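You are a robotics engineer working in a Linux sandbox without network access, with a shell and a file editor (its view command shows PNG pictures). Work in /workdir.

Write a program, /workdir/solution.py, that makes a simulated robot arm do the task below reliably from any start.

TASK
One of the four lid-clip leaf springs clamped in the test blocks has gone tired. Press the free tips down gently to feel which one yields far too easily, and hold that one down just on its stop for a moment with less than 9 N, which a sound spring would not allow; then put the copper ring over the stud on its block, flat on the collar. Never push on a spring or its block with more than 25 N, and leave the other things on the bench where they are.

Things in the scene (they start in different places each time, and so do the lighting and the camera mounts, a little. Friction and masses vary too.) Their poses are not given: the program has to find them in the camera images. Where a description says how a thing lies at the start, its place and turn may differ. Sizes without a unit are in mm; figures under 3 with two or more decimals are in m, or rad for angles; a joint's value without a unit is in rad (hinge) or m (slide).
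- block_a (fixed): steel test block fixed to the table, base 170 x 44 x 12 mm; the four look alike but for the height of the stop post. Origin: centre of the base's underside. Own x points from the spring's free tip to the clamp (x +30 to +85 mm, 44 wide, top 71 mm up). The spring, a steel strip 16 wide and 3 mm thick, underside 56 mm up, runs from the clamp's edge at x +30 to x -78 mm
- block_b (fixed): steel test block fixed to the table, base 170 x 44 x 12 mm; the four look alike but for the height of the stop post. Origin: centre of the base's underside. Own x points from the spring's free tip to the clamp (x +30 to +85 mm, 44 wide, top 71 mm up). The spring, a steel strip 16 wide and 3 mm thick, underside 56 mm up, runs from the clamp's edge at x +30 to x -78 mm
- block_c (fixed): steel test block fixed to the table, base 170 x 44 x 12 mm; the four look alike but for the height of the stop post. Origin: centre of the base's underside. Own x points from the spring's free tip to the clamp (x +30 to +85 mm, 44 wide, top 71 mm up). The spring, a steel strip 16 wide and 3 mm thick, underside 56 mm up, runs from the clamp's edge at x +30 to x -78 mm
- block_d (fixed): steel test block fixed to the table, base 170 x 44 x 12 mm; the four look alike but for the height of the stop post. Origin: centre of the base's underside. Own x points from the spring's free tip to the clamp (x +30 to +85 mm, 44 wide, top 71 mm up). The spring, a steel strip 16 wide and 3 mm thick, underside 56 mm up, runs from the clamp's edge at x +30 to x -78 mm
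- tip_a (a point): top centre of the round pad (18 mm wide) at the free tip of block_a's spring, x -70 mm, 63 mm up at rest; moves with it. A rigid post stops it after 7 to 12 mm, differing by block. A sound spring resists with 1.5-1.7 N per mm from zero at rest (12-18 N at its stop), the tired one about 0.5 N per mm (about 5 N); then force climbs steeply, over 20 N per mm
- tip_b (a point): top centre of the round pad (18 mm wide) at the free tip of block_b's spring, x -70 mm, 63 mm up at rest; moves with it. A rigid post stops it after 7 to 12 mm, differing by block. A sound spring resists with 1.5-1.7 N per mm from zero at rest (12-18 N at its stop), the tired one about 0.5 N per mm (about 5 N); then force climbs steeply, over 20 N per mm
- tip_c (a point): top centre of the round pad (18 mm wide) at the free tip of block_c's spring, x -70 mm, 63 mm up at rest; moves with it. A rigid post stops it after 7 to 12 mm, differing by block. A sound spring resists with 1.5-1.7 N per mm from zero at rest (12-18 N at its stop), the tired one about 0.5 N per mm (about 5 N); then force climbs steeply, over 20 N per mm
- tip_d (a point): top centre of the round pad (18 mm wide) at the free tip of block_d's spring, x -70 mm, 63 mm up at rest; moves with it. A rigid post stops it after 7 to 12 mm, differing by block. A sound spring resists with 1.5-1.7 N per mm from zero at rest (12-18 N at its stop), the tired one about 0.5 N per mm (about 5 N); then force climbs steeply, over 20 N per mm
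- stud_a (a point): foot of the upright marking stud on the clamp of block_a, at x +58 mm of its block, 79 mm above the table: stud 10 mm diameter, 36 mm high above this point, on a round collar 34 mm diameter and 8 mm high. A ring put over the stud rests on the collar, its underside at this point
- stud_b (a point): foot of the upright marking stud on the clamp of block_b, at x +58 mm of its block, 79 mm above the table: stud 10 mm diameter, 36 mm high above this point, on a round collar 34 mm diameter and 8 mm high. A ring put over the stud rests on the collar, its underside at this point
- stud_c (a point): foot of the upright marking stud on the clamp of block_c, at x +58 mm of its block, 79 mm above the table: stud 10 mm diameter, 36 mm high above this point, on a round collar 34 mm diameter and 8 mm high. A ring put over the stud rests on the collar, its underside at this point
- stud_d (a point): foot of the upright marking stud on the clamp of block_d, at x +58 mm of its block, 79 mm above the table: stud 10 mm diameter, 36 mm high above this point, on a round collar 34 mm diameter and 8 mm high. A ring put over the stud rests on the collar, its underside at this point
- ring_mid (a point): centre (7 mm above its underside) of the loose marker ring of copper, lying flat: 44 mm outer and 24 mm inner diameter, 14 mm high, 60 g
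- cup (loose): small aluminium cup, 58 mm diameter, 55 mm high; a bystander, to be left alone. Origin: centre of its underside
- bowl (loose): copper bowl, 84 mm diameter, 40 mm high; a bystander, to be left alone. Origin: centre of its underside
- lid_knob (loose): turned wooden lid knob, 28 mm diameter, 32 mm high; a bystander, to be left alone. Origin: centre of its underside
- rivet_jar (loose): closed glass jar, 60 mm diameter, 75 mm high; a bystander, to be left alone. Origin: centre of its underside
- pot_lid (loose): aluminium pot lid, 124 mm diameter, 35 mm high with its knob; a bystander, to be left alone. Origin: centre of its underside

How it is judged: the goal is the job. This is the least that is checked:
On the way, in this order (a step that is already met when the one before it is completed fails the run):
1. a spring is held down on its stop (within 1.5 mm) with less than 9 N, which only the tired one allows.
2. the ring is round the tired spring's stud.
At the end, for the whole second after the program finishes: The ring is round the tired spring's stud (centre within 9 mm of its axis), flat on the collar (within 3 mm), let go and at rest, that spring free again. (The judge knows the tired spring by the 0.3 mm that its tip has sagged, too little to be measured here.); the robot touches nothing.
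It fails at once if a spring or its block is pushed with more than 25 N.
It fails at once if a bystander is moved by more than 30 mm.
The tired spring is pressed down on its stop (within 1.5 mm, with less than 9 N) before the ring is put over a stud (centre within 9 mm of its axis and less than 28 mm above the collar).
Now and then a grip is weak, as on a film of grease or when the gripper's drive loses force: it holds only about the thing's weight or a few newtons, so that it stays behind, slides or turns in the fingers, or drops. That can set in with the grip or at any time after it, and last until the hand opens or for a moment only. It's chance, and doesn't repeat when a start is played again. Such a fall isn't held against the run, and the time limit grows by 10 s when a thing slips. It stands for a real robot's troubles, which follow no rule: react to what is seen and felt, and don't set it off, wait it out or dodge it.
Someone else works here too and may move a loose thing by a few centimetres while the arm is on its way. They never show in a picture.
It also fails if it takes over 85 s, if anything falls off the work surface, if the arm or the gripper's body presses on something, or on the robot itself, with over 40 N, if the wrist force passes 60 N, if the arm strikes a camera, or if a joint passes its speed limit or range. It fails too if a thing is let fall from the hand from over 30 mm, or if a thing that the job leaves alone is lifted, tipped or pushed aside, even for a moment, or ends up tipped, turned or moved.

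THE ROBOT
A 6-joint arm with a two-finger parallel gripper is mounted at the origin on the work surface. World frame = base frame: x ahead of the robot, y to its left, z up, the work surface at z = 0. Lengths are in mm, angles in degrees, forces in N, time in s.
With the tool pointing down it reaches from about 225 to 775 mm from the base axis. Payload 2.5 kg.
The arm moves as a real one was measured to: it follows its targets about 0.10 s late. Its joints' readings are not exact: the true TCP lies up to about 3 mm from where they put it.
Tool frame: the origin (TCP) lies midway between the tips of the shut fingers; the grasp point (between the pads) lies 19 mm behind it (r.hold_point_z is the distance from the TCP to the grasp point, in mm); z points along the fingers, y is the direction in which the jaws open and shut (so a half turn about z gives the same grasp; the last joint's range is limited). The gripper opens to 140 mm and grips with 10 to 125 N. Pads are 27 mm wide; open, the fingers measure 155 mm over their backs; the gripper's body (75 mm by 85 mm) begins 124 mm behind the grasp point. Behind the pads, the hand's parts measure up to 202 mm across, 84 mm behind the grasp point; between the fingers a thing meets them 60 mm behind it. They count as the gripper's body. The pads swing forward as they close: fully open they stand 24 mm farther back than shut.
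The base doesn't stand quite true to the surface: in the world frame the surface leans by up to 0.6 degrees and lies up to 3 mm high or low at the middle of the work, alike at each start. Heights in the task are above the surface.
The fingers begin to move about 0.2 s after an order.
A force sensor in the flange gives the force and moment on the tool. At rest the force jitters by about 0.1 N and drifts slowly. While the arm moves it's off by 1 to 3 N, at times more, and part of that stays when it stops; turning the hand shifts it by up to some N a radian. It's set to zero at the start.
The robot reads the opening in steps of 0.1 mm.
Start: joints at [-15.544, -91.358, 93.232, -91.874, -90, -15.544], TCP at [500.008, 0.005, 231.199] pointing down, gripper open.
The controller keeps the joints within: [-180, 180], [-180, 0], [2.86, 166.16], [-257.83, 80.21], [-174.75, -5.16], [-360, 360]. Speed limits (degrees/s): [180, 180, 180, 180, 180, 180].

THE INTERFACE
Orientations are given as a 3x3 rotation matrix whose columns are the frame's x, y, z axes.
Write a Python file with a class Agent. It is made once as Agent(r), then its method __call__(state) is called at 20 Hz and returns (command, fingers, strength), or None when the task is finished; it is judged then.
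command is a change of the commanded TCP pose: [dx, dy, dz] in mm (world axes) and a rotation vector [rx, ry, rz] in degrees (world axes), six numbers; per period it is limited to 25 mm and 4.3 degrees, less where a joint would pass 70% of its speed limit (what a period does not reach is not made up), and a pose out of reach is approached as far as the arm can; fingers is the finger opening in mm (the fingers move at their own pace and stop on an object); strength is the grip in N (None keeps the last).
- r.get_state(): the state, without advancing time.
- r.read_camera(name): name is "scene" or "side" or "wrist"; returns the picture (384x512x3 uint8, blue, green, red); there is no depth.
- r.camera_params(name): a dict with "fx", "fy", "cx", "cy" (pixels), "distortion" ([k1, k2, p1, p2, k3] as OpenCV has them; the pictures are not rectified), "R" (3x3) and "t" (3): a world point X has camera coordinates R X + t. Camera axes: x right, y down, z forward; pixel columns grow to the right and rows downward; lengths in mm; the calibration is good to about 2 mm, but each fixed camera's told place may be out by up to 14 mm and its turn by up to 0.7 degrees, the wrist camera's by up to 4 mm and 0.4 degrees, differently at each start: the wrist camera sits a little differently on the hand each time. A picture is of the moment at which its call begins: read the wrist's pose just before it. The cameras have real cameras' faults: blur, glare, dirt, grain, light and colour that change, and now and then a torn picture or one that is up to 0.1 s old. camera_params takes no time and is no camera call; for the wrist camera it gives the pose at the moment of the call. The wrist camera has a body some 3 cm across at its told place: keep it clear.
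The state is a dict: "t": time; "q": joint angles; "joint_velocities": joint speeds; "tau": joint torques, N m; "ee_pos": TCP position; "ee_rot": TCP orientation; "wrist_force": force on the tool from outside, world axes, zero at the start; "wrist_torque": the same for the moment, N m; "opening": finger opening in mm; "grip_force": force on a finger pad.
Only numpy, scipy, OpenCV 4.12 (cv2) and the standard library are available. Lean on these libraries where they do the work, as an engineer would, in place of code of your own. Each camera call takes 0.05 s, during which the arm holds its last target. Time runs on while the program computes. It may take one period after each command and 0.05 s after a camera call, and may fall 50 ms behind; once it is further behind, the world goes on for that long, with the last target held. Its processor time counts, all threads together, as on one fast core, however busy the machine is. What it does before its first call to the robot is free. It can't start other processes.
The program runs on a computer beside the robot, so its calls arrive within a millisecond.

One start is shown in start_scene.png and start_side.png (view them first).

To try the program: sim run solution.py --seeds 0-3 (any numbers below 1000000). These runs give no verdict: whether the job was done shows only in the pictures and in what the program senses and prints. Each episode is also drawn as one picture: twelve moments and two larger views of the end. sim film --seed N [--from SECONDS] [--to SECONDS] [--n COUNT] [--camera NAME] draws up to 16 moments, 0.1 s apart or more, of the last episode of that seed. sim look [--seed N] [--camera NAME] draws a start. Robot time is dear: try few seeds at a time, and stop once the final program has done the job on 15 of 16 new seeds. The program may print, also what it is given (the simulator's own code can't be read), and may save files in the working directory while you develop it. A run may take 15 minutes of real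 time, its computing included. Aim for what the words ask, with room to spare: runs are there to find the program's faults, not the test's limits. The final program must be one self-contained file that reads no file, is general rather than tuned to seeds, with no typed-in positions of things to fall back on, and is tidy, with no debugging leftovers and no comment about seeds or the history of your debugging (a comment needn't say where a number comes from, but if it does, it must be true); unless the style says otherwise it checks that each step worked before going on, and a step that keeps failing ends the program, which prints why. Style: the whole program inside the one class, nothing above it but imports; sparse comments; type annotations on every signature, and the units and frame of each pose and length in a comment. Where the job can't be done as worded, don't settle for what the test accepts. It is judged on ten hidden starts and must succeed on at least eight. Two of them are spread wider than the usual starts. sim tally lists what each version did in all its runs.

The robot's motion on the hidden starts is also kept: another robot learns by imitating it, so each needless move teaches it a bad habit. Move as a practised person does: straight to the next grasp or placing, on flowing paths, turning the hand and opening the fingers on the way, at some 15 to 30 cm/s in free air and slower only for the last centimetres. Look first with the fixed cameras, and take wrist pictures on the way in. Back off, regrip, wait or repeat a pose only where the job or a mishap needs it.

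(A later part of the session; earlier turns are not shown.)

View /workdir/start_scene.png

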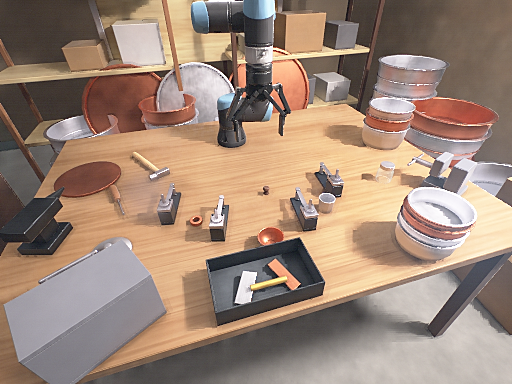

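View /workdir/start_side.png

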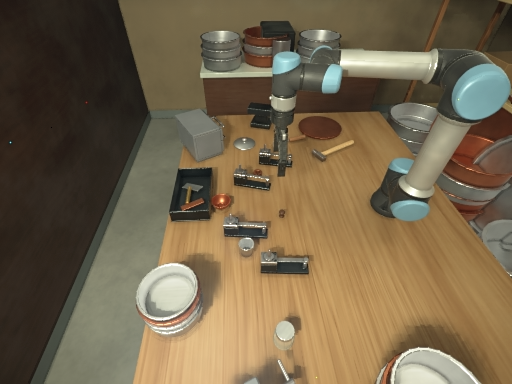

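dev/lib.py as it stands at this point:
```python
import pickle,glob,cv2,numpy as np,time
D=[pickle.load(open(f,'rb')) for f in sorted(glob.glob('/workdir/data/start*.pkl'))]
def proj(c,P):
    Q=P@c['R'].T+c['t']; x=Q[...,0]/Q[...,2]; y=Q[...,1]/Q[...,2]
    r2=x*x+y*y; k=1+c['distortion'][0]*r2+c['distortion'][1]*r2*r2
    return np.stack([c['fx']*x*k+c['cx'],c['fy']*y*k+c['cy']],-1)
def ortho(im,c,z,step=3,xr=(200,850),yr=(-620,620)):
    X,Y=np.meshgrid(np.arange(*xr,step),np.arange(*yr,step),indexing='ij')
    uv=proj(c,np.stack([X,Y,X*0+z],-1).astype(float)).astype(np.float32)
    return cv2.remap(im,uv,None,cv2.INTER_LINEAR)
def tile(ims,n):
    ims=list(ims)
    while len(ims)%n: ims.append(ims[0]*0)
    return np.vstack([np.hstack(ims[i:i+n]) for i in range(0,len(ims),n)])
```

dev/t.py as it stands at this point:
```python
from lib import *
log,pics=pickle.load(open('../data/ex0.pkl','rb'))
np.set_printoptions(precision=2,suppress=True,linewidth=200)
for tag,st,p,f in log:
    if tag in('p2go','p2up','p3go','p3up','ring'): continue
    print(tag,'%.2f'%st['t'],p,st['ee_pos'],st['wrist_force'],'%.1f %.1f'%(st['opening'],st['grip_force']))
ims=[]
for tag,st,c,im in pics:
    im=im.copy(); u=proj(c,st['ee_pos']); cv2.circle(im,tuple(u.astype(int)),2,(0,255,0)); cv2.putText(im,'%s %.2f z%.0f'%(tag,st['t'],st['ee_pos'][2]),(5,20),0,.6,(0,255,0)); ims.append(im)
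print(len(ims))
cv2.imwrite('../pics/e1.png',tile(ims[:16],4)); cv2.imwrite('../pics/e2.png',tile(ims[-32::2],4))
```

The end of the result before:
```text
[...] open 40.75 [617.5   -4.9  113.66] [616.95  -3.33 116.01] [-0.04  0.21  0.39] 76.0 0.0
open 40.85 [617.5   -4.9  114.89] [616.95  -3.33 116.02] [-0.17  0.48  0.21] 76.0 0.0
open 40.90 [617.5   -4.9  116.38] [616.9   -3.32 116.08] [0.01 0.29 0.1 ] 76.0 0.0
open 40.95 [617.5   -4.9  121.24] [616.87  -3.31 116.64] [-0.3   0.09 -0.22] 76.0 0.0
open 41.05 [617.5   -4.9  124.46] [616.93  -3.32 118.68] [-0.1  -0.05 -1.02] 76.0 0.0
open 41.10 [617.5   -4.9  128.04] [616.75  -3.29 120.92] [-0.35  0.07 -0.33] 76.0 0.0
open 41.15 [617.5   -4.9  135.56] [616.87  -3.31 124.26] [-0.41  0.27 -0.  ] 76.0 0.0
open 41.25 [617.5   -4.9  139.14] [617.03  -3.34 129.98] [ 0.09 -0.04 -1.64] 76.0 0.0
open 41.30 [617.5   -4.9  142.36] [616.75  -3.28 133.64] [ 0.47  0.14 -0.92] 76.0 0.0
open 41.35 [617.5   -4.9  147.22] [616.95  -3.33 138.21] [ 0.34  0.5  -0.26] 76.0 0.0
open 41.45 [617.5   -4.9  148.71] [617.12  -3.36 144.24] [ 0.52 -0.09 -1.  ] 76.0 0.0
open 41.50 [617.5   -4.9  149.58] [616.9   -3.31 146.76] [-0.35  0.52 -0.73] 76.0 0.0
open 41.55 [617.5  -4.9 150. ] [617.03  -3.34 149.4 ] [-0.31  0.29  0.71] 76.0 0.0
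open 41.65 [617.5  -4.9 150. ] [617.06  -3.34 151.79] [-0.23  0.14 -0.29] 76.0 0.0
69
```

```bash
cd /workdir/data; mv start00.pkl x; mv start01.pkl start00.pkl; mv x start01.pkl; cd ../dev; cat > t.py <<'E'
from lib import *
log,pics=pickle.load(open('../data/ex0.pkl','rb'))
def crop(im,u,v,h=48,s=4): return cv2.resize(cv2.getRectSubPix(im,(2*h,2*h),(u,v)),None,fx=s,fy=s,interpolation=cv2.INTER_CUBIC)
ims=[crop(pics[i][3],234,222) for i in (-24,-22,-20,-19,-16,-14,-8,-7,-6,-5)]
ims+=[crop(pics[10][3],180,80),crop(pics[10][3],180,235),crop(pics[12][3],175,85),crop(pics[10][3],232,240),crop(pics[-1][3],260,225)]
for i,(u,v) in {1:(74,73),2:(400,19),3:(32,72),4:(424,68),7:(34,142),10:(476,134),11:(123,136),12:(361,121),13:(453,80),15:(471,37)}.items(): ims.append(crop(D[i]['wrist'][0],u,v,32,6))
cv2.imwrite('../pics/z.png',tile(ims,5))
cv2.imwrite('../pics/z2.png',tile([cv2.resize((255*(D[i]['wrist'][0][210:310,50:410]/255)**.6).astype(np.uint8),None,fx=5,fy=5,interpolation=cv2.INTER_CUBIC) for i in (0,2,9)],1))
c=D[0]['wrist'][1]; st=D[0]['state']
print(st['ee_rot'].T@(-c['R'].T@c['t']-st['ee_pos']))
E
python3 t.py
```

View /workdir/pics/z.png

View /workdir/pics/z2.png

```text
[  83.43154877   15.55308701 -224.33513019]
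```

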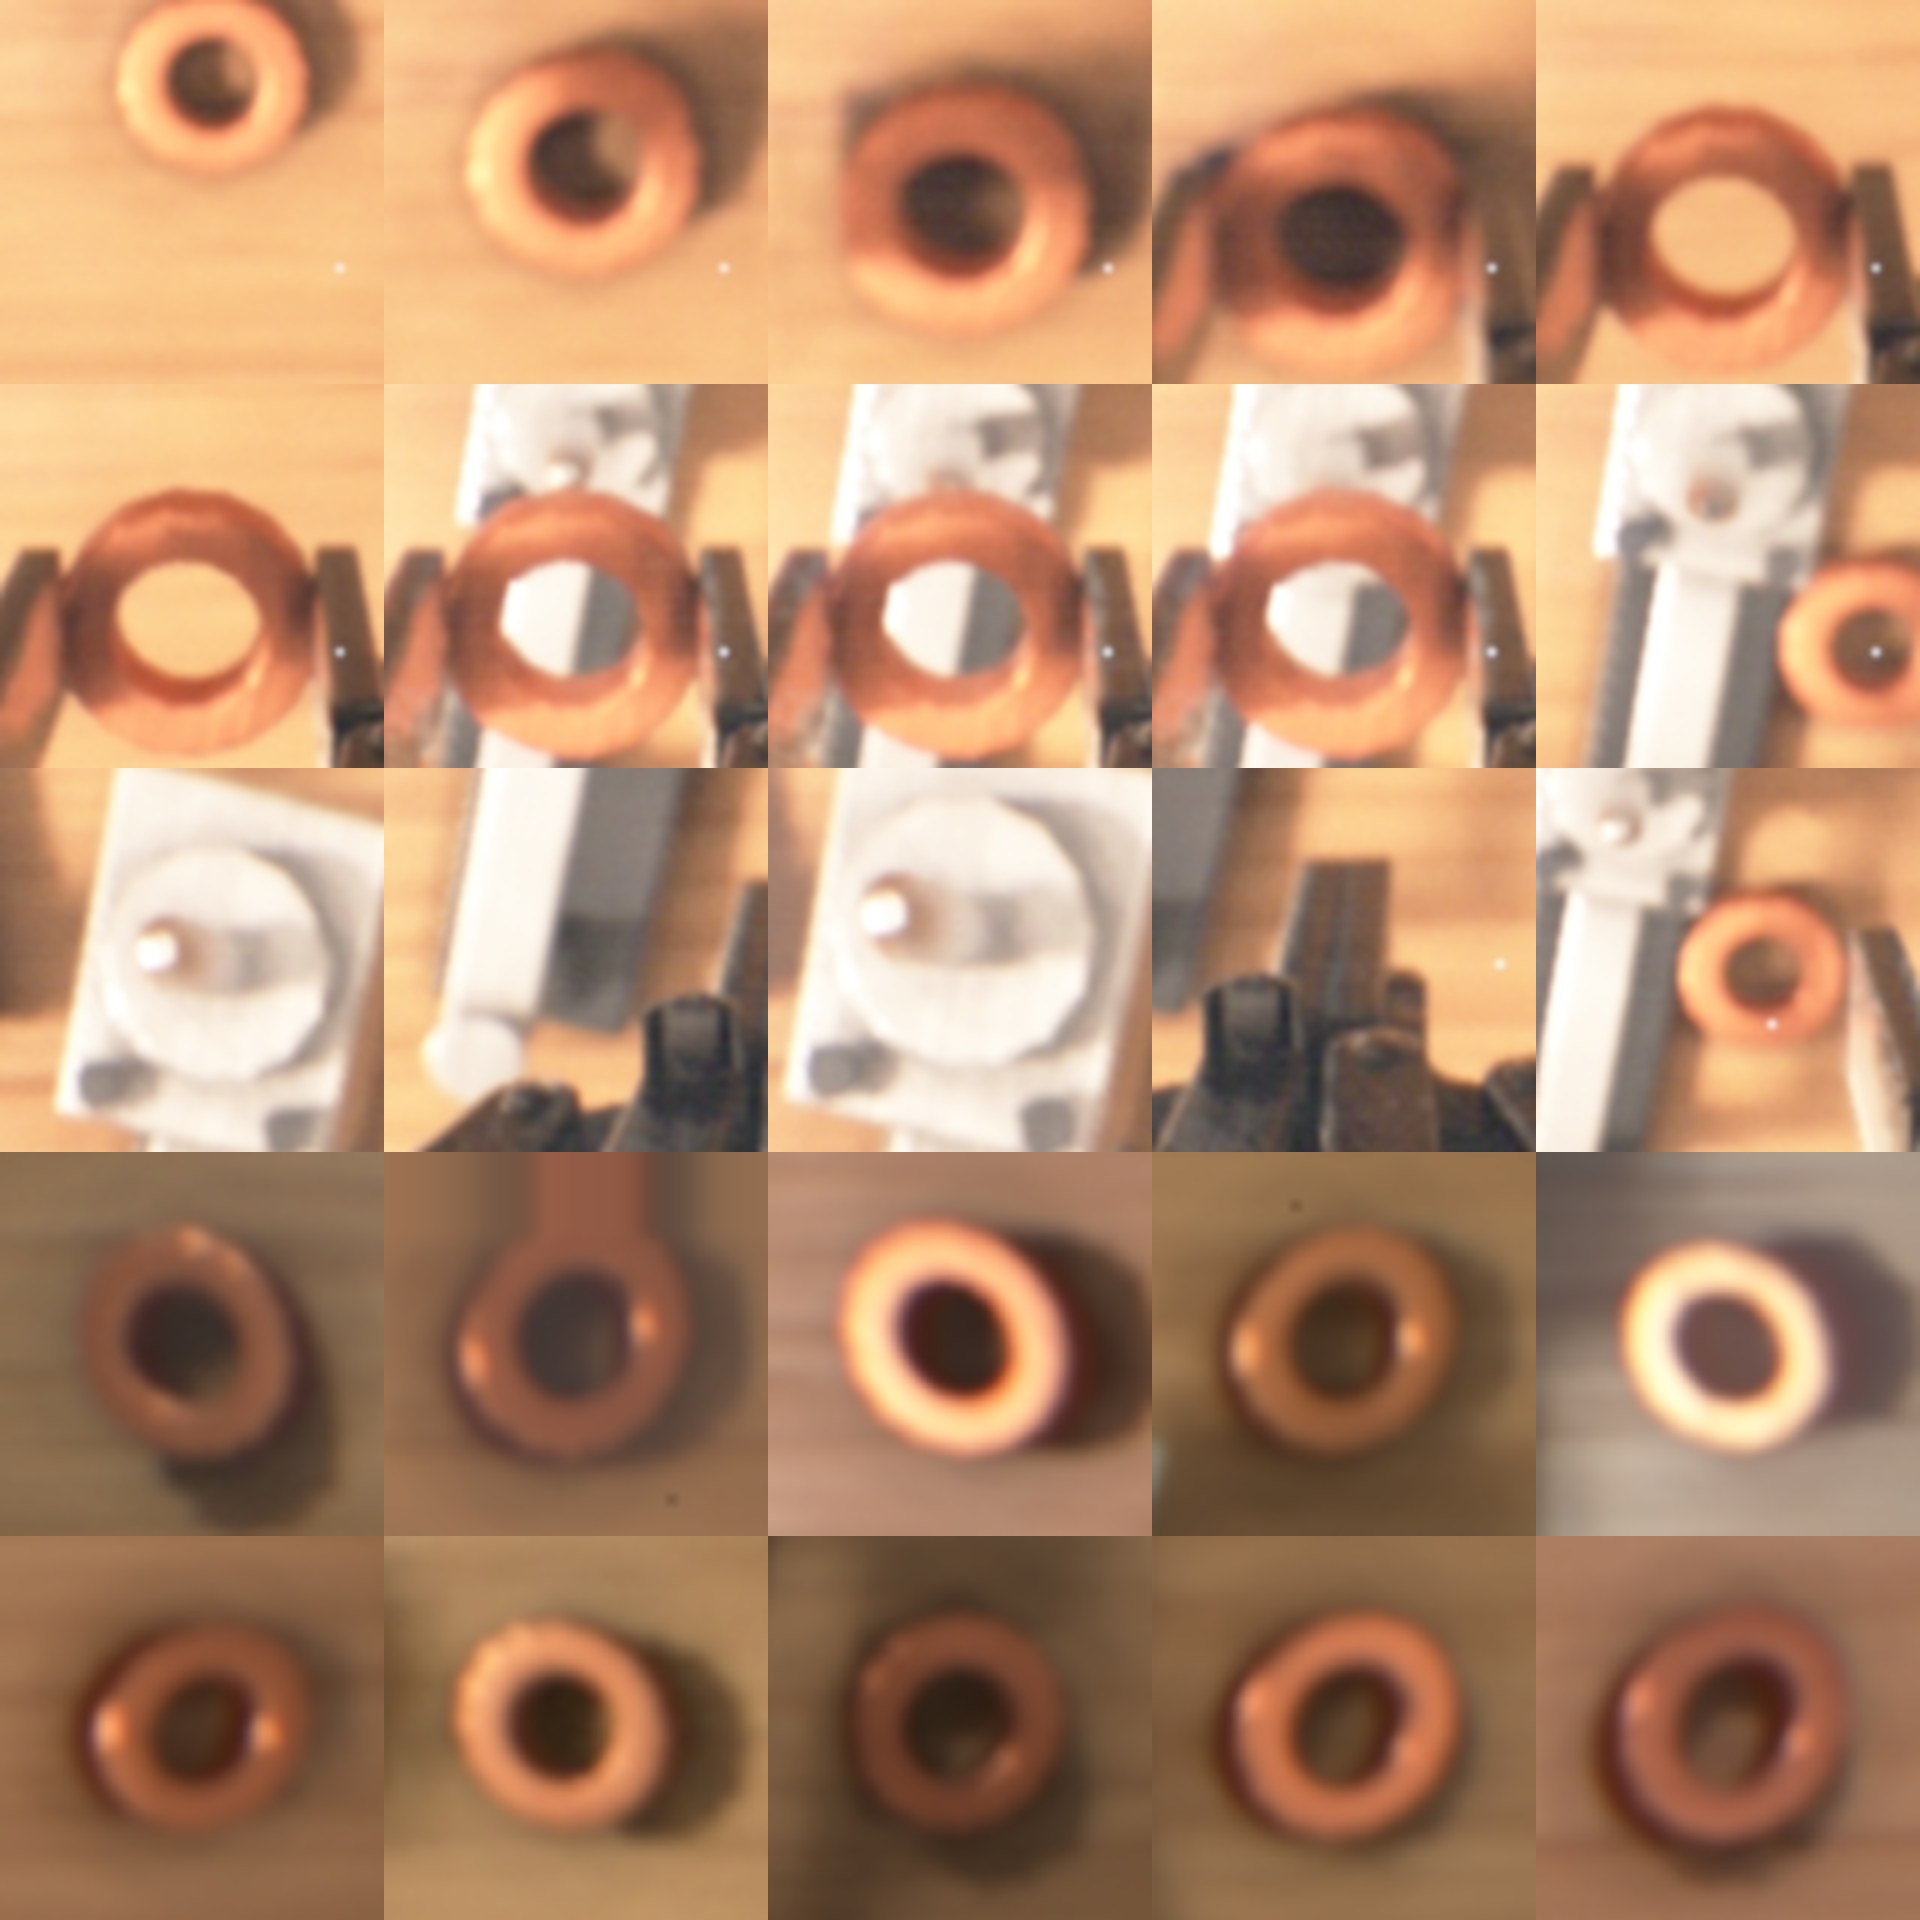

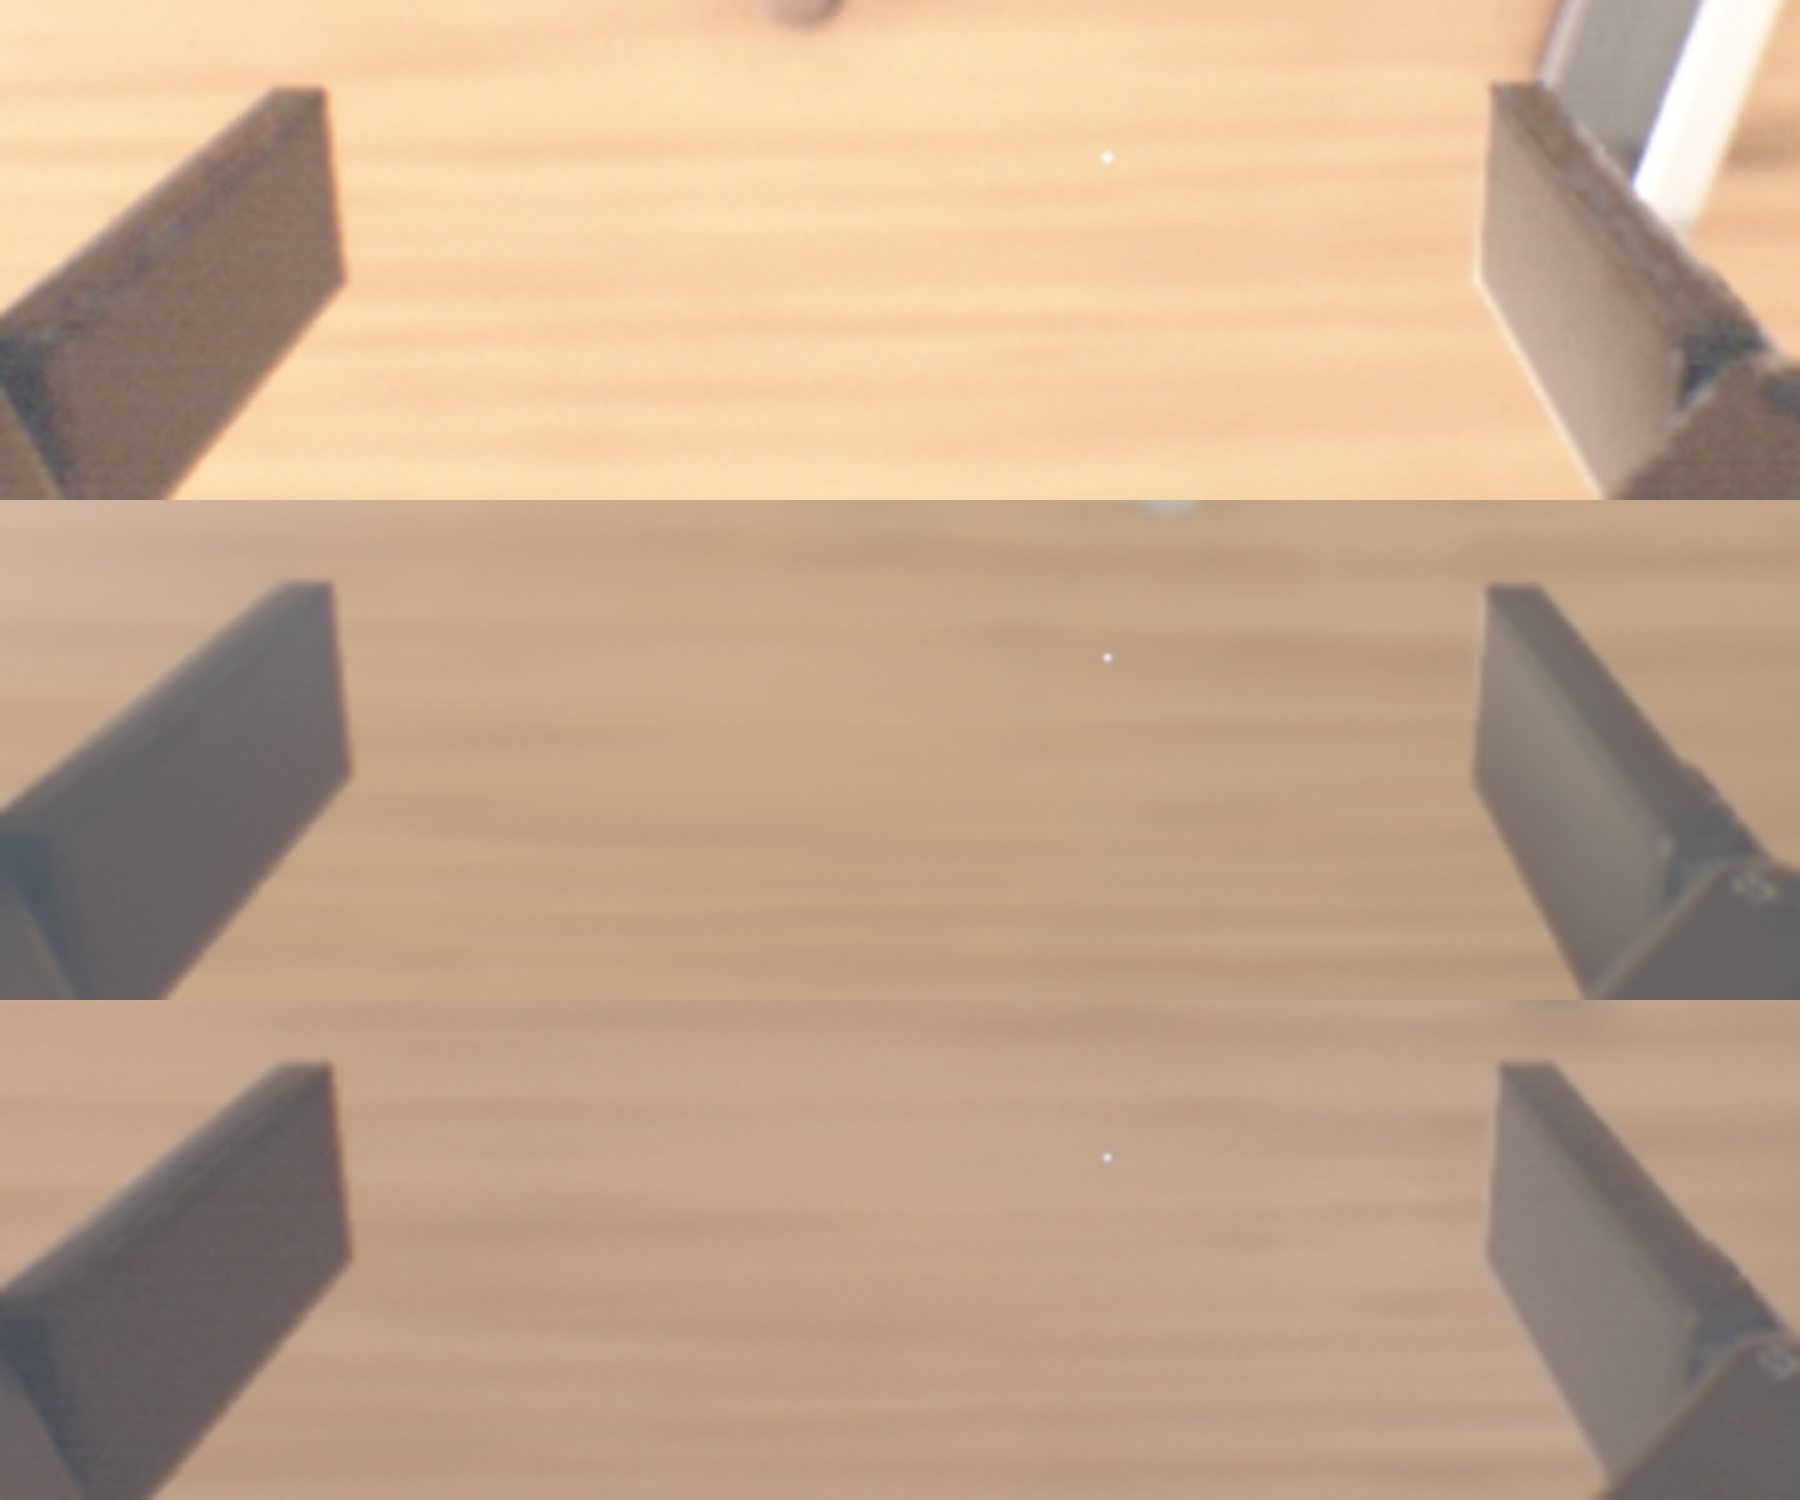

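```bash
cd /workdir/dev; cat > per.py <<'E'
import itertools
from types import SimpleNamespace as NS
import cv2, numpy as np
from scipy import optimize
from scipy.spatial.transform import Rotation
A=np.array
class P:
    BOXES=A([[[-85,-22,0],[85,22,12]],[[30,-22,0],[85,22,71]],[[-70,-8,56],[30,8,59]]],float)
    def __init__(s):
        s.maps={}; s.mount=np.zeros(6)
        e=[s.box_edges(*b) for b in s.BOXES]+[s.circle(9,[-70,0,63],14),s.circle(17,[58,0,79],20)]
        s.block_edges=np.vstack(e)
    @staticmethod
    def segment(a,b,step):
        a,b=A(a,float),A(b,float); L=np.linalg.norm(b-a); n=max(int(L/step),1)
        p=a+np.outer((np.arange(n)+.5)/n,b-a); return np.stack([p,p+(b-a)/L],1)
    def box_edges(s,lo,hi):
        c=A(list(itertools.product(*zip(lo,hi))))
        return np.vstack([s.segment(a,b,5) for a,b in itertools.combinations(c,2) if np.count_nonzero(a-b)==1 and np.linalg.norm(a-b)>15 and (a[2],b[2])!=(56,56)])
    @staticmethod
    def circle(r,c,n):
        a=np.arange(n)[:,None]*2*np.pi/n+[-.02,.02]
        return np.stack([r*np.cos(a),r*np.sin(a),0*a],-1)+c
    @staticmethod
    def back(o): return 100*(.9988-np.sqrt(1-(o/200-.049)**2))
    def view(s,name,im,c,st):
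        K=A([[c['fx'],0,c['cx']],[0,c['fy'],c['cy']],[0,0,1]])
        if name not in s.maps: s.maps[name]=cv2.initUndistortRectifyMap(K,c['distortion'],None,K,im.shape[1::-1],cv2.CV_16SC2)
        im=cv2.GaussianBlur(cv2.remap(im,*s.maps[name],cv2.INTER_LINEAR,borderMode=cv2.BORDER_REPLICATE),(0,0),.8)
        v=NS(K=K,R=c['R'],t=c['t'],im=im,st=st)
        v.seen=np.ones(im.shape[:2],np.uint8)
        if name=='wrist':
            dR=Rotation.from_rotvec(s.mount[3:],degrees=True).as_matrix(); v.R=dR@v.R; v.t=dR@v.t+s.mount[:3]
        v.P=K@np.c_[v.R,v.t]; v.eye=-v.R.T@v.t
        if name=='wrist':
            o=st['opening']/2; b=s.back(st['opening'])
            for side in(-1,1):
                for part in ([(14,o,o+8,-b),(14,o,o+10,-b-65)],[(15,o-1,o+22,-b-52),(16,o-3,o+34,-b-78),(22,2,66,-150)]):
                    q=A([[x*h,side*y,z] for h,y0,y1,z in part for x in(-1,1) for y in(y0,y1)])
                    cv2.fillConvexPoly(v.seen,cv2.convexHull(s.pix(v,q@st['ee_rot'].T+st['ee_pos']).astype(np.int32)),0)
            v.seen=cv2.erode(v.seen,np.ones((9,9)))
        lut=np.log(np.arange(256,dtype=np.float32)+12)
        L=cv2.LUT(im,lut)
        sm=cv2.resize(im,None,fx=.25,fy=.25,interpolation=cv2.INTER_AREA)
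        if name=='wrist': sm[v.seen[::4,::4]==0]=np.median(sm[v.seen[::4,::4]>0],0)
        wood=cv2.resize(cv2.LUT(cv2.medianBlur(sm,41 if name=='wrist' else 25),lut),im.shape[1::-1])
        b,g,r=cv2.split(L-wood); sat=np.maximum(wood[...,2]-wood[...,0],.3)
        v.steel=np.clip(np.maximum(((b-r)/sat-.15)/.45,(-r-.7)/.5),0,1)
        v.red=np.clip((r-g)/sat/.35,0,1)
        O=cv2.transform(L,A([[.33,.33,.33],[-1,0,1],[0,-2,2]]))
        gx,gy=cv2.Sobel(O,-1,1,0,scale=1/8),cv2.Sobel(O,-1,0,1,scale=1/8)
        xx,yy,xy=(cv2.transform(a*b,np.ones((1,3))) for a,b in((gx,gx),(gy,gy),(gx,gy)))
        n=cv2.blur(xx+yy,(7,7))+.025**2
        v.raw=cv2.merge([(yy-xx)/n,-2*xy/n,v.red])
        v.field=cv2.copyTo(v.raw,v.seen)
        return v
    @staticmethod
    def pix(v,X):
        q=X@v.P[:,:3].T+v.P[:,3]; return q[...,:2]/q[...,2:]
    @staticmethod
    def ground(v,uv,z):
        ray=np.linalg.solve(v.P[:,:3],np.r_[uv,1]); return v.eye+ray*(z-v.eye[2])/ray[2]
    @staticmethod
    def place(X,pose):
        c,n=np.cos(pose[3]),np.sin(pose[3]); return X@A([[c,n,0],[-n,c,0],[0,0,1]])+pose[:3]
    def probes(s,v,E):
        q=s.pix(v,E); d=q[:,1]-q[:,0]; a=2*np.arctan2(d[:,1],d[:,0])
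        return E.mean(1),np.c_[np.cos(a),np.sin(a),0*a]/len(a)
    def block_probes(s,v,pose):
        eye=s.place(v.eye-pose[:3],A([0,0,0,-pose[3]])); p=s.block_edges[:,0]
        t=(s.BOXES[:,:,None]+A([.3,-.3])[:,None,None]-p)/(eye-p+1e-6)
        hid=(np.maximum(t.min(1).max(-1),0)<t.max(1).min(-1)).any(0)
        return s.probes(v,s.place(s.block_edges[~hid],pose))
    def ring_probes(s,v,c,R=np.eye(3),red=1.):
        eye=(v.eye-c)@R; E=[]
        for r,sg in((21.5,1),(12.3,-1)):
            top=s.circle(r,[0,0,6],36); bot=s.circle(r,[0,0,-6],36)
            E+= [top,bot[sg*(bot[:,0,:2]@eye[:2])>0]]
        X,W=s.probes(v,np.vstack(E)@R.T+c)
        on,off=s.circle(17,[0,0,7],24)[:,0],s.circle(32,[0,0,0],24)[:,0]
        return np.vstack([X,on@R.T+c,off@R.T+c]),np.vstack([W,np.outer(np.repeat([1,-1],24),[0,0,red/24])])
    def search(s,v,X,W,reach,field=None):
        c=X.mean(0); uv=s.pix(v,X); r=int(reach*v.K[0,0]/(v.R@c+v.t)[2])+1
        q=np.round(uv).astype(int); lo=q.min(0); n=q.max(0)-lo+1
        T=np.zeros((n[1],n[0],3),np.float32); np.add.at(T,(q[:,1]-lo[1],q[:,0]-lo[0]),W)
        I=cv2.warpAffine(v.field if field is None else field,np.float32([[1,0,r-lo[0]],[0,1,r-lo[1]]]),tuple(n+2*r),flags=cv2.INTER_NEAREST)
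        _,sc,_,loc=cv2.minMaxLoc(cv2.matchTemplate(I,T,cv2.TM_CCORR))
        return sc,s.ground(v,s.pix(v,c)+loc-r,c[2])-c
    def score(s,field,uv,W):
        return float((cv2.remap(field,uv[None].astype(np.float32),None,cv2.INTER_LINEAR)[0]*W).sum())
    def polish(s,f,steps):
        n=len(steps); r=optimize.minimize(lambda x:-f(x*steps),np.zeros(n),method='Nelder-Mead',options=dict(initial_simplex=np.vstack([np.zeros(n),np.eye(n)])-1/(n+1),xatol=.1,fatol=.01,maxfev=40*n))
        return -r.fun,r.x*steps
    def fit_block(s,v,pose,turns,reach,zfree=False):
        res=[]
        for t in np.radians(turns):
            p=pose+[0,0,0,t]; sc,sh=s.search(v,*s.block_probes(v,p),reach); res.append((sc,p+np.r_[sh,0]))
        p=max(res,key=lambda r:r[0])[1]; X,W=s.block_probes(v,p); X=X-p[:3]
        if zfree:
            sc,d=s.polish(lambda d:s.score(v.field,s.pix(v,s.place(X,d)+p[:3]),W),A([1,1,3,.02])); return sc,p+d
        sc,d=s.polish(lambda d:s.score(v.field,s.pix(v,s.place(X,A([d[0],d[1],0,d[2]]))+p[:3]),W),A([1,1,.02]))
        return sc,p+[d[0],d[1],0,d[2]]
    def fit_ring(s,v,c,reach):
        sc,sh=s.search(v,*s.ring_probes(v,c),reach); X,W=s.ring_probes(v,c+sh)
        sc,d=s.polish(lambda d:s.score(v.field,s.pix(v,X+[d[0],d[1],0]),W),A([1.,1]))
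        uv=s.pix(v,X+[*d,0])
        return sc,c+sh+[*d,0],s.score(v.field,uv,W*[0,0,1])
    def finger_edges(s,st,h=13.5,th=7.,bk=None):
        o=st['opening']/2; b=s.back(st['opening']) if bk is None else bk; E=[]
        for sd in(-1,1):
            pts=A([[h,o+th,-b-30],[h,o+th,-b],[h,o,-b],[-h,o,-b],[-h,o,-b-30]])*[1,sd,1]
            E+=[s.segment(a,c,st_) for a,c,st_ in zip(pts,pts[1:],(3,1,2,3))]
        return np.vstack(E)@st['ee_rot'].T+st['ee_pos']
    def calibrate(s,v,**k):
        X,W=s.probes(v,s.finger_edges(v.st,**k)); sc,sh=s.search(v,X,W,8,v.raw); C=X@v.R.T+v.t; sh=v.R@sh
        def f(d):
            q=((C+sh+d[:3])@v.K.T); return s.score(v.raw,q[:,:2]/q[:,2:],W)
        sc,d=s.polish(f,A([1,1,2.])); return sc,sh+d
E
cat > t.py <<'E'
from lib import *
from per import *
cv2.setNumThreads(1); np.set_printoptions(precision=2,suppress=True,linewidth=200)
p=P(); V=[]
for d in D:
    t=time.time(); V.append([p.view('wrist',*d[n],d['state']) for n in('wrist','wrist2')]); t=time.time()-t
print('view ms',t*500)
for k in (dict(),dict(h=13),dict(h=12.5),dict(h=14),dict(th=6),dict(th=6.5),dict(th=7.5)):
    r=[p.calibrate(v[0],**k) for v in V]; print(k,np.mean([a for a,_ in r]),np.mean([b for _,b in r],0),np.std([b for _,b in r],0))
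ims=[]
for v in V:
    a,b=p.calibrate(v[0]),p.calibrate(v[1]); print('%.2f'%a[0],a[1],np.linalg.norm(a[1]).round(1),b[1]-a[1])
log,pics=pickle.load(open('../data/ex0.pkl','rb'))
p.mount[:3]=p.calibrate(V[0][0])[1]
for i in (0,1,2,3,-24,-16):
    tag,st,c,im=pics[i]; v=p.view('wrist',im,c,st); im=v.im.copy()
    cv2.drawContours(im,cv2.findContours(v.seen,cv2.RETR_LIST,1)[0],-1,(0,255,0))
    for u in p.pix(v,p.finger_edges(st)[:,0]): im[int(u[1]+.5),int(u[0]+.5)]=(255,0,0)
    ims.append(cv2.resize(im[170:],None,fx=2,fy=2))
cv2.imwrite('../pics/z.png',tile(ims,2))
E
python3 t.py
```

View /workdir/pics/z.png

```text
Traceback (most recent call last):
  File "/workdir/dev/t.py", line 6, in <module>
    t=time.time(); V.append([p.view('wrist',*d[n],d['state']) for n in('wrist','wrist2')]); t=time.time()-t
                                             ~^^^
KeyError: 'wrist2'
```

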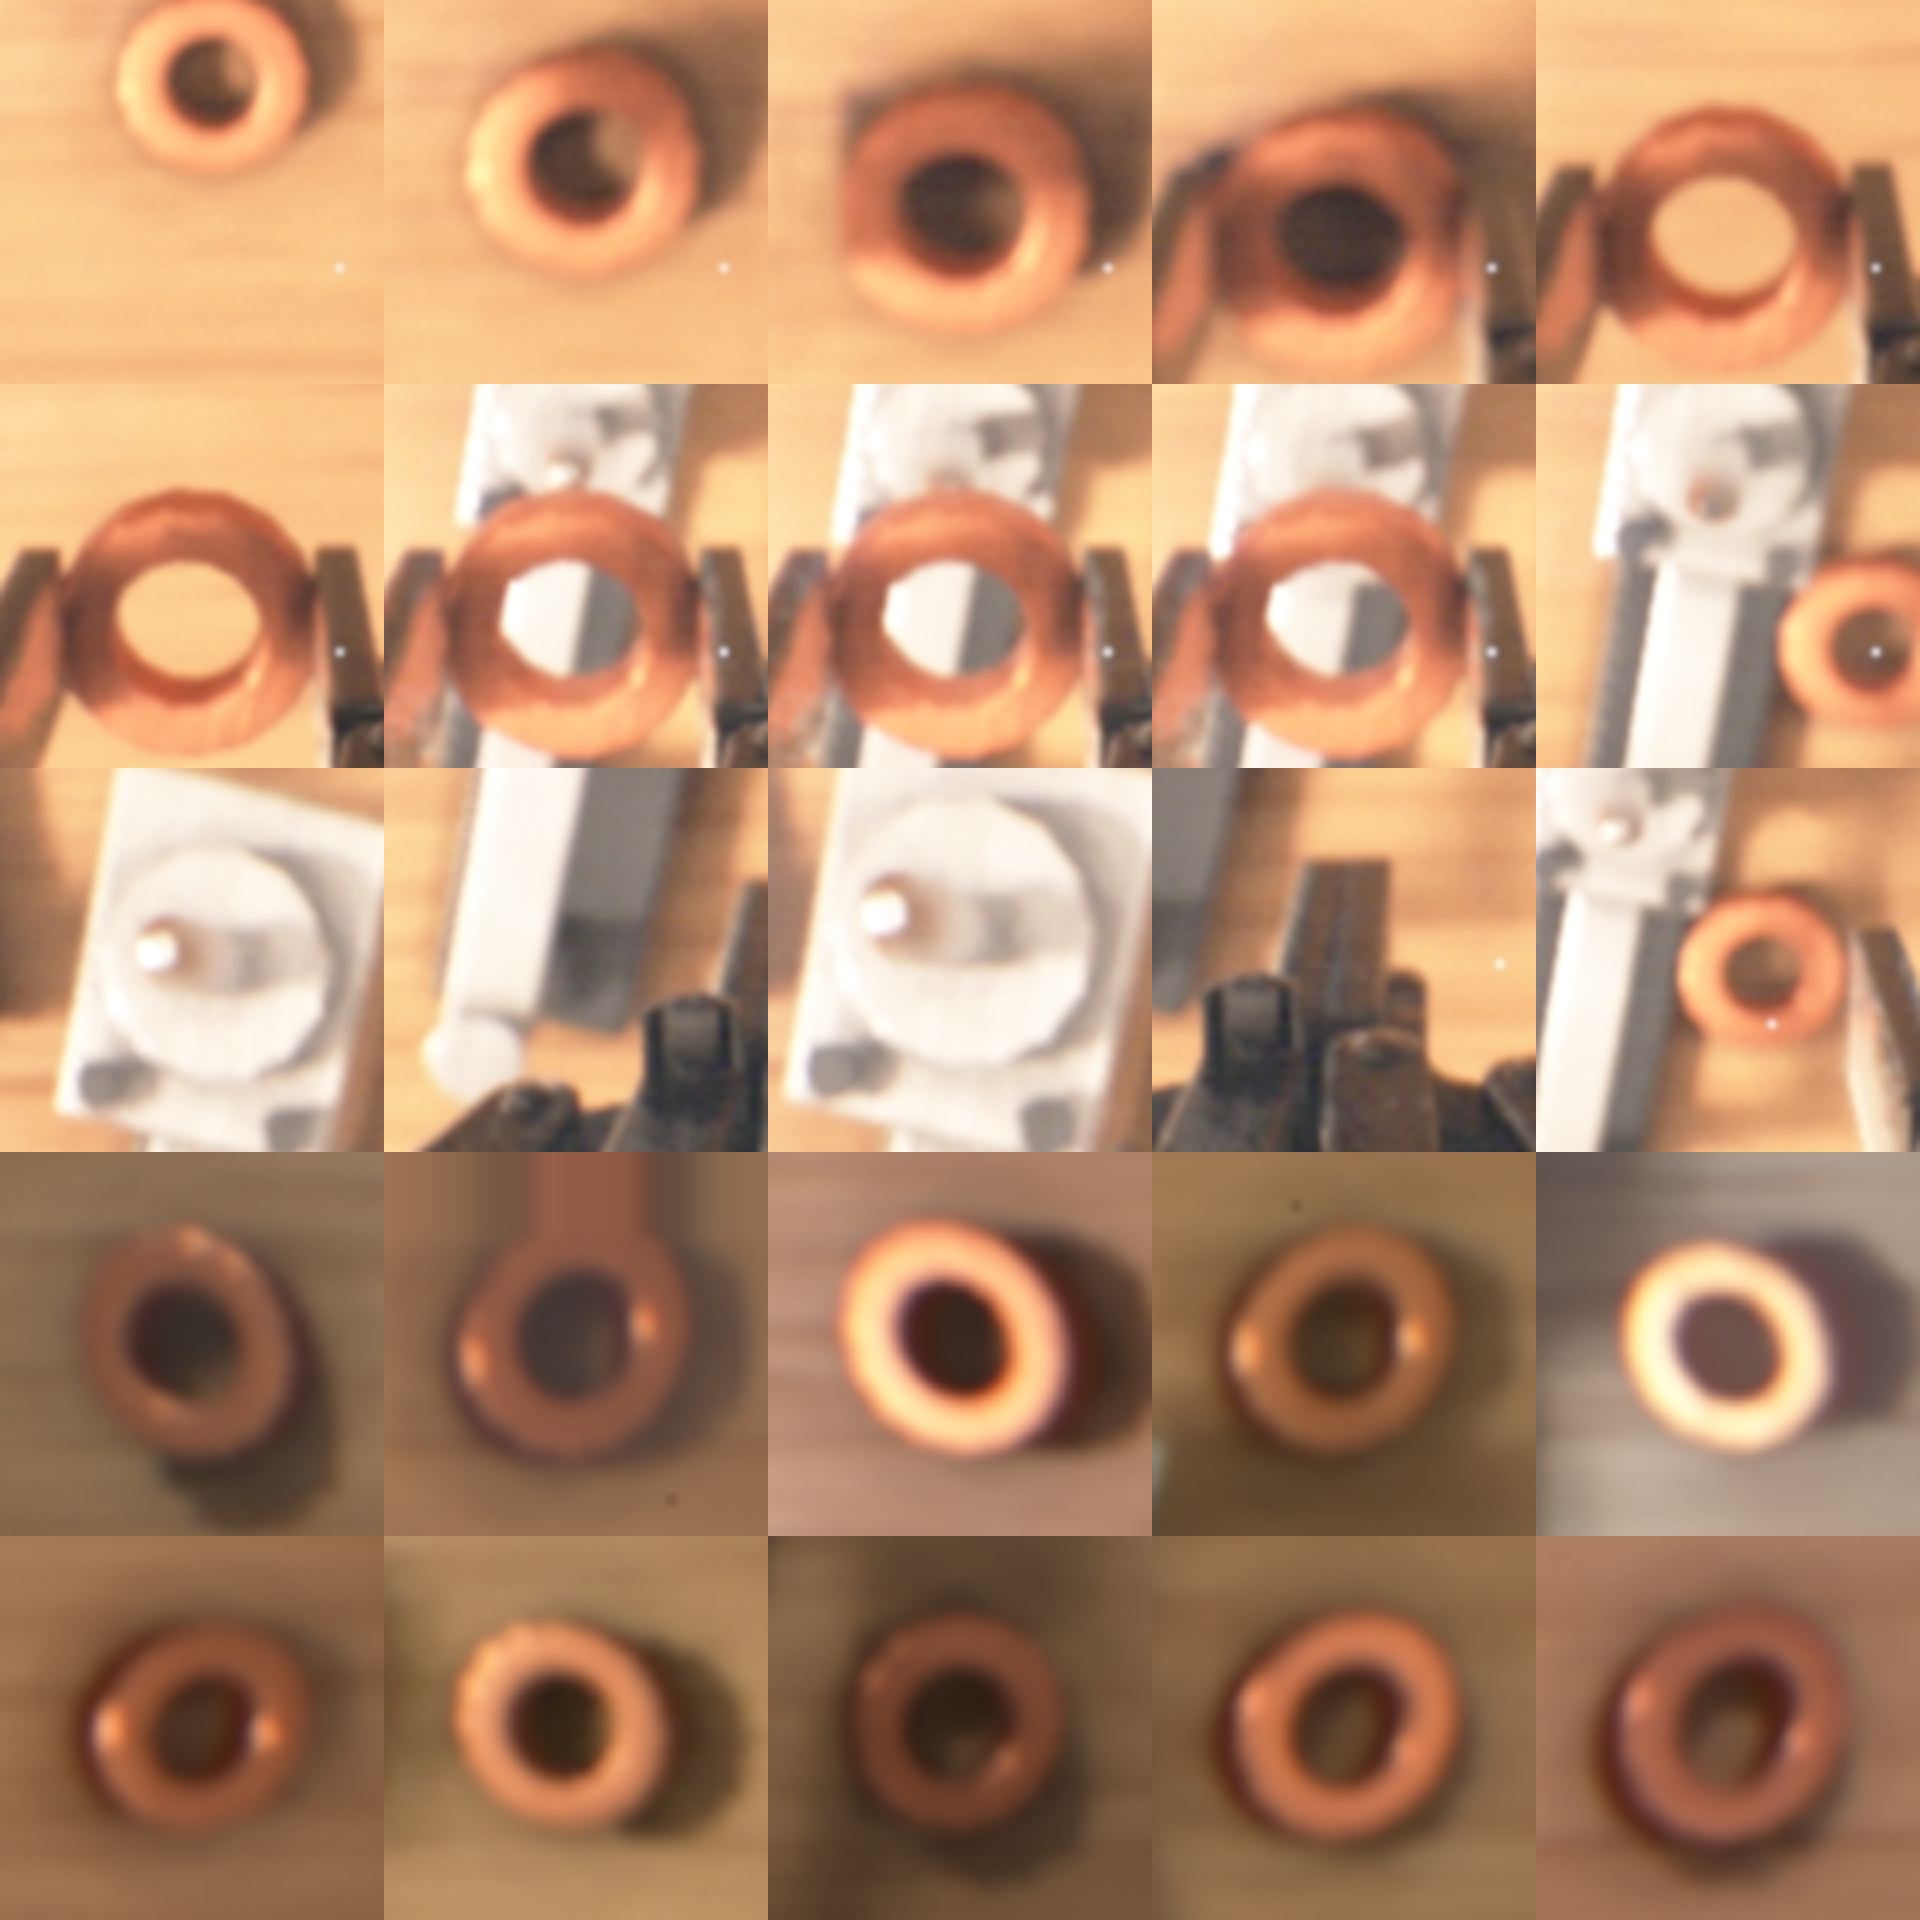

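```bash
cd /workdir/dev; sed -i "s/\*d\[n\],d\['state'\]/*d.get(n,d['wrist']),d['state']/" t.py; python3 t.py
```

View /workdir/pics/z.png

```text
view ms 55.18901348114014
{} 1.2652574583880134 [-0.01  1.13 -3.05] [1.74 1.85 1.89]
{'h': 13} 1.4110857225076177 [-0.1   0.7  -3.07] [1.75 1.77 1.87]
{'h': 12.5} 1.5210012160185178 [-0.09  0.46 -3.02] [1.69 1.48 1.78]
{'h': 14} 1.1531283474232565 [ 0.2   1.9  -2.45] [1.63 1.41 1.92]
{'th': 6} 1.3710853860584624 [-0.22  0.92 -3.12] [1.82 1.81 2.45]
{'th': 6.5} 1.3509677704687908 [ 0.03  1.14 -3.3 ] [1.73 1.51 1.85]
{'th': 7.5} 1.1659688120852714 [ 0.02  1.19 -2.87] [1.78 1.87 1.91]
1.09 [ 1.07  3.14 -3.45] 4.8 [0. 0. 0.]
1.31 [-2.64  2.32 -3.53] 5.0 [0. 0. 0.]
1.35 [ 0.71  3.05 -2.6 ] 4.1 [ 0.05 -0.02  0.1 ]
1.06 [1.31 1.04 0.36] 1.7 [-0.01 -0.03 -0.08]
1.16 [ 0.09 -1.54 -0.54] 1.6 [0.01 0.06 0.11]
1.11 [ 0.95 -4.25 -2.99] 5.3 [ 0.09 -0.   -0.1 ]
1.31 [ 1.17  1.63 -5.31] 5.7 [ 0.05 -0.03  0.05]
1.34 [-0.84  1.21 -3.25] 3.6 [-0.02  0.    0.03]
1.29 [-1.43  1.77 -3.51] 4.2 [-0.09 -0.01  0.08]
1.33 [ 1.62  0.46 -4.84] 5.1 [0.02 0.01 0.17]
1.36 [-2.7   2.12 -0.09] 3.4 [-0.02 -0.03 -0.09]
1.30 [ 1.7   3.22 -0.44] 3.7 [-0.08  0.01  0.01]
1.30 [-0.48 -0.21 -5.69] 5.7 [ 0.05  0.   -0.01]
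1.30 [ 2.4   1.02 -4.27] 5.0 [0. 0. 0.]
1.32 [ 0.66  2.27 -3.17] 4.0 [0.06 0.03 0.08]
1.31 [-3.69  0.88 -5.54] 6.7 [ 0.04  0.04 -0.04]
```

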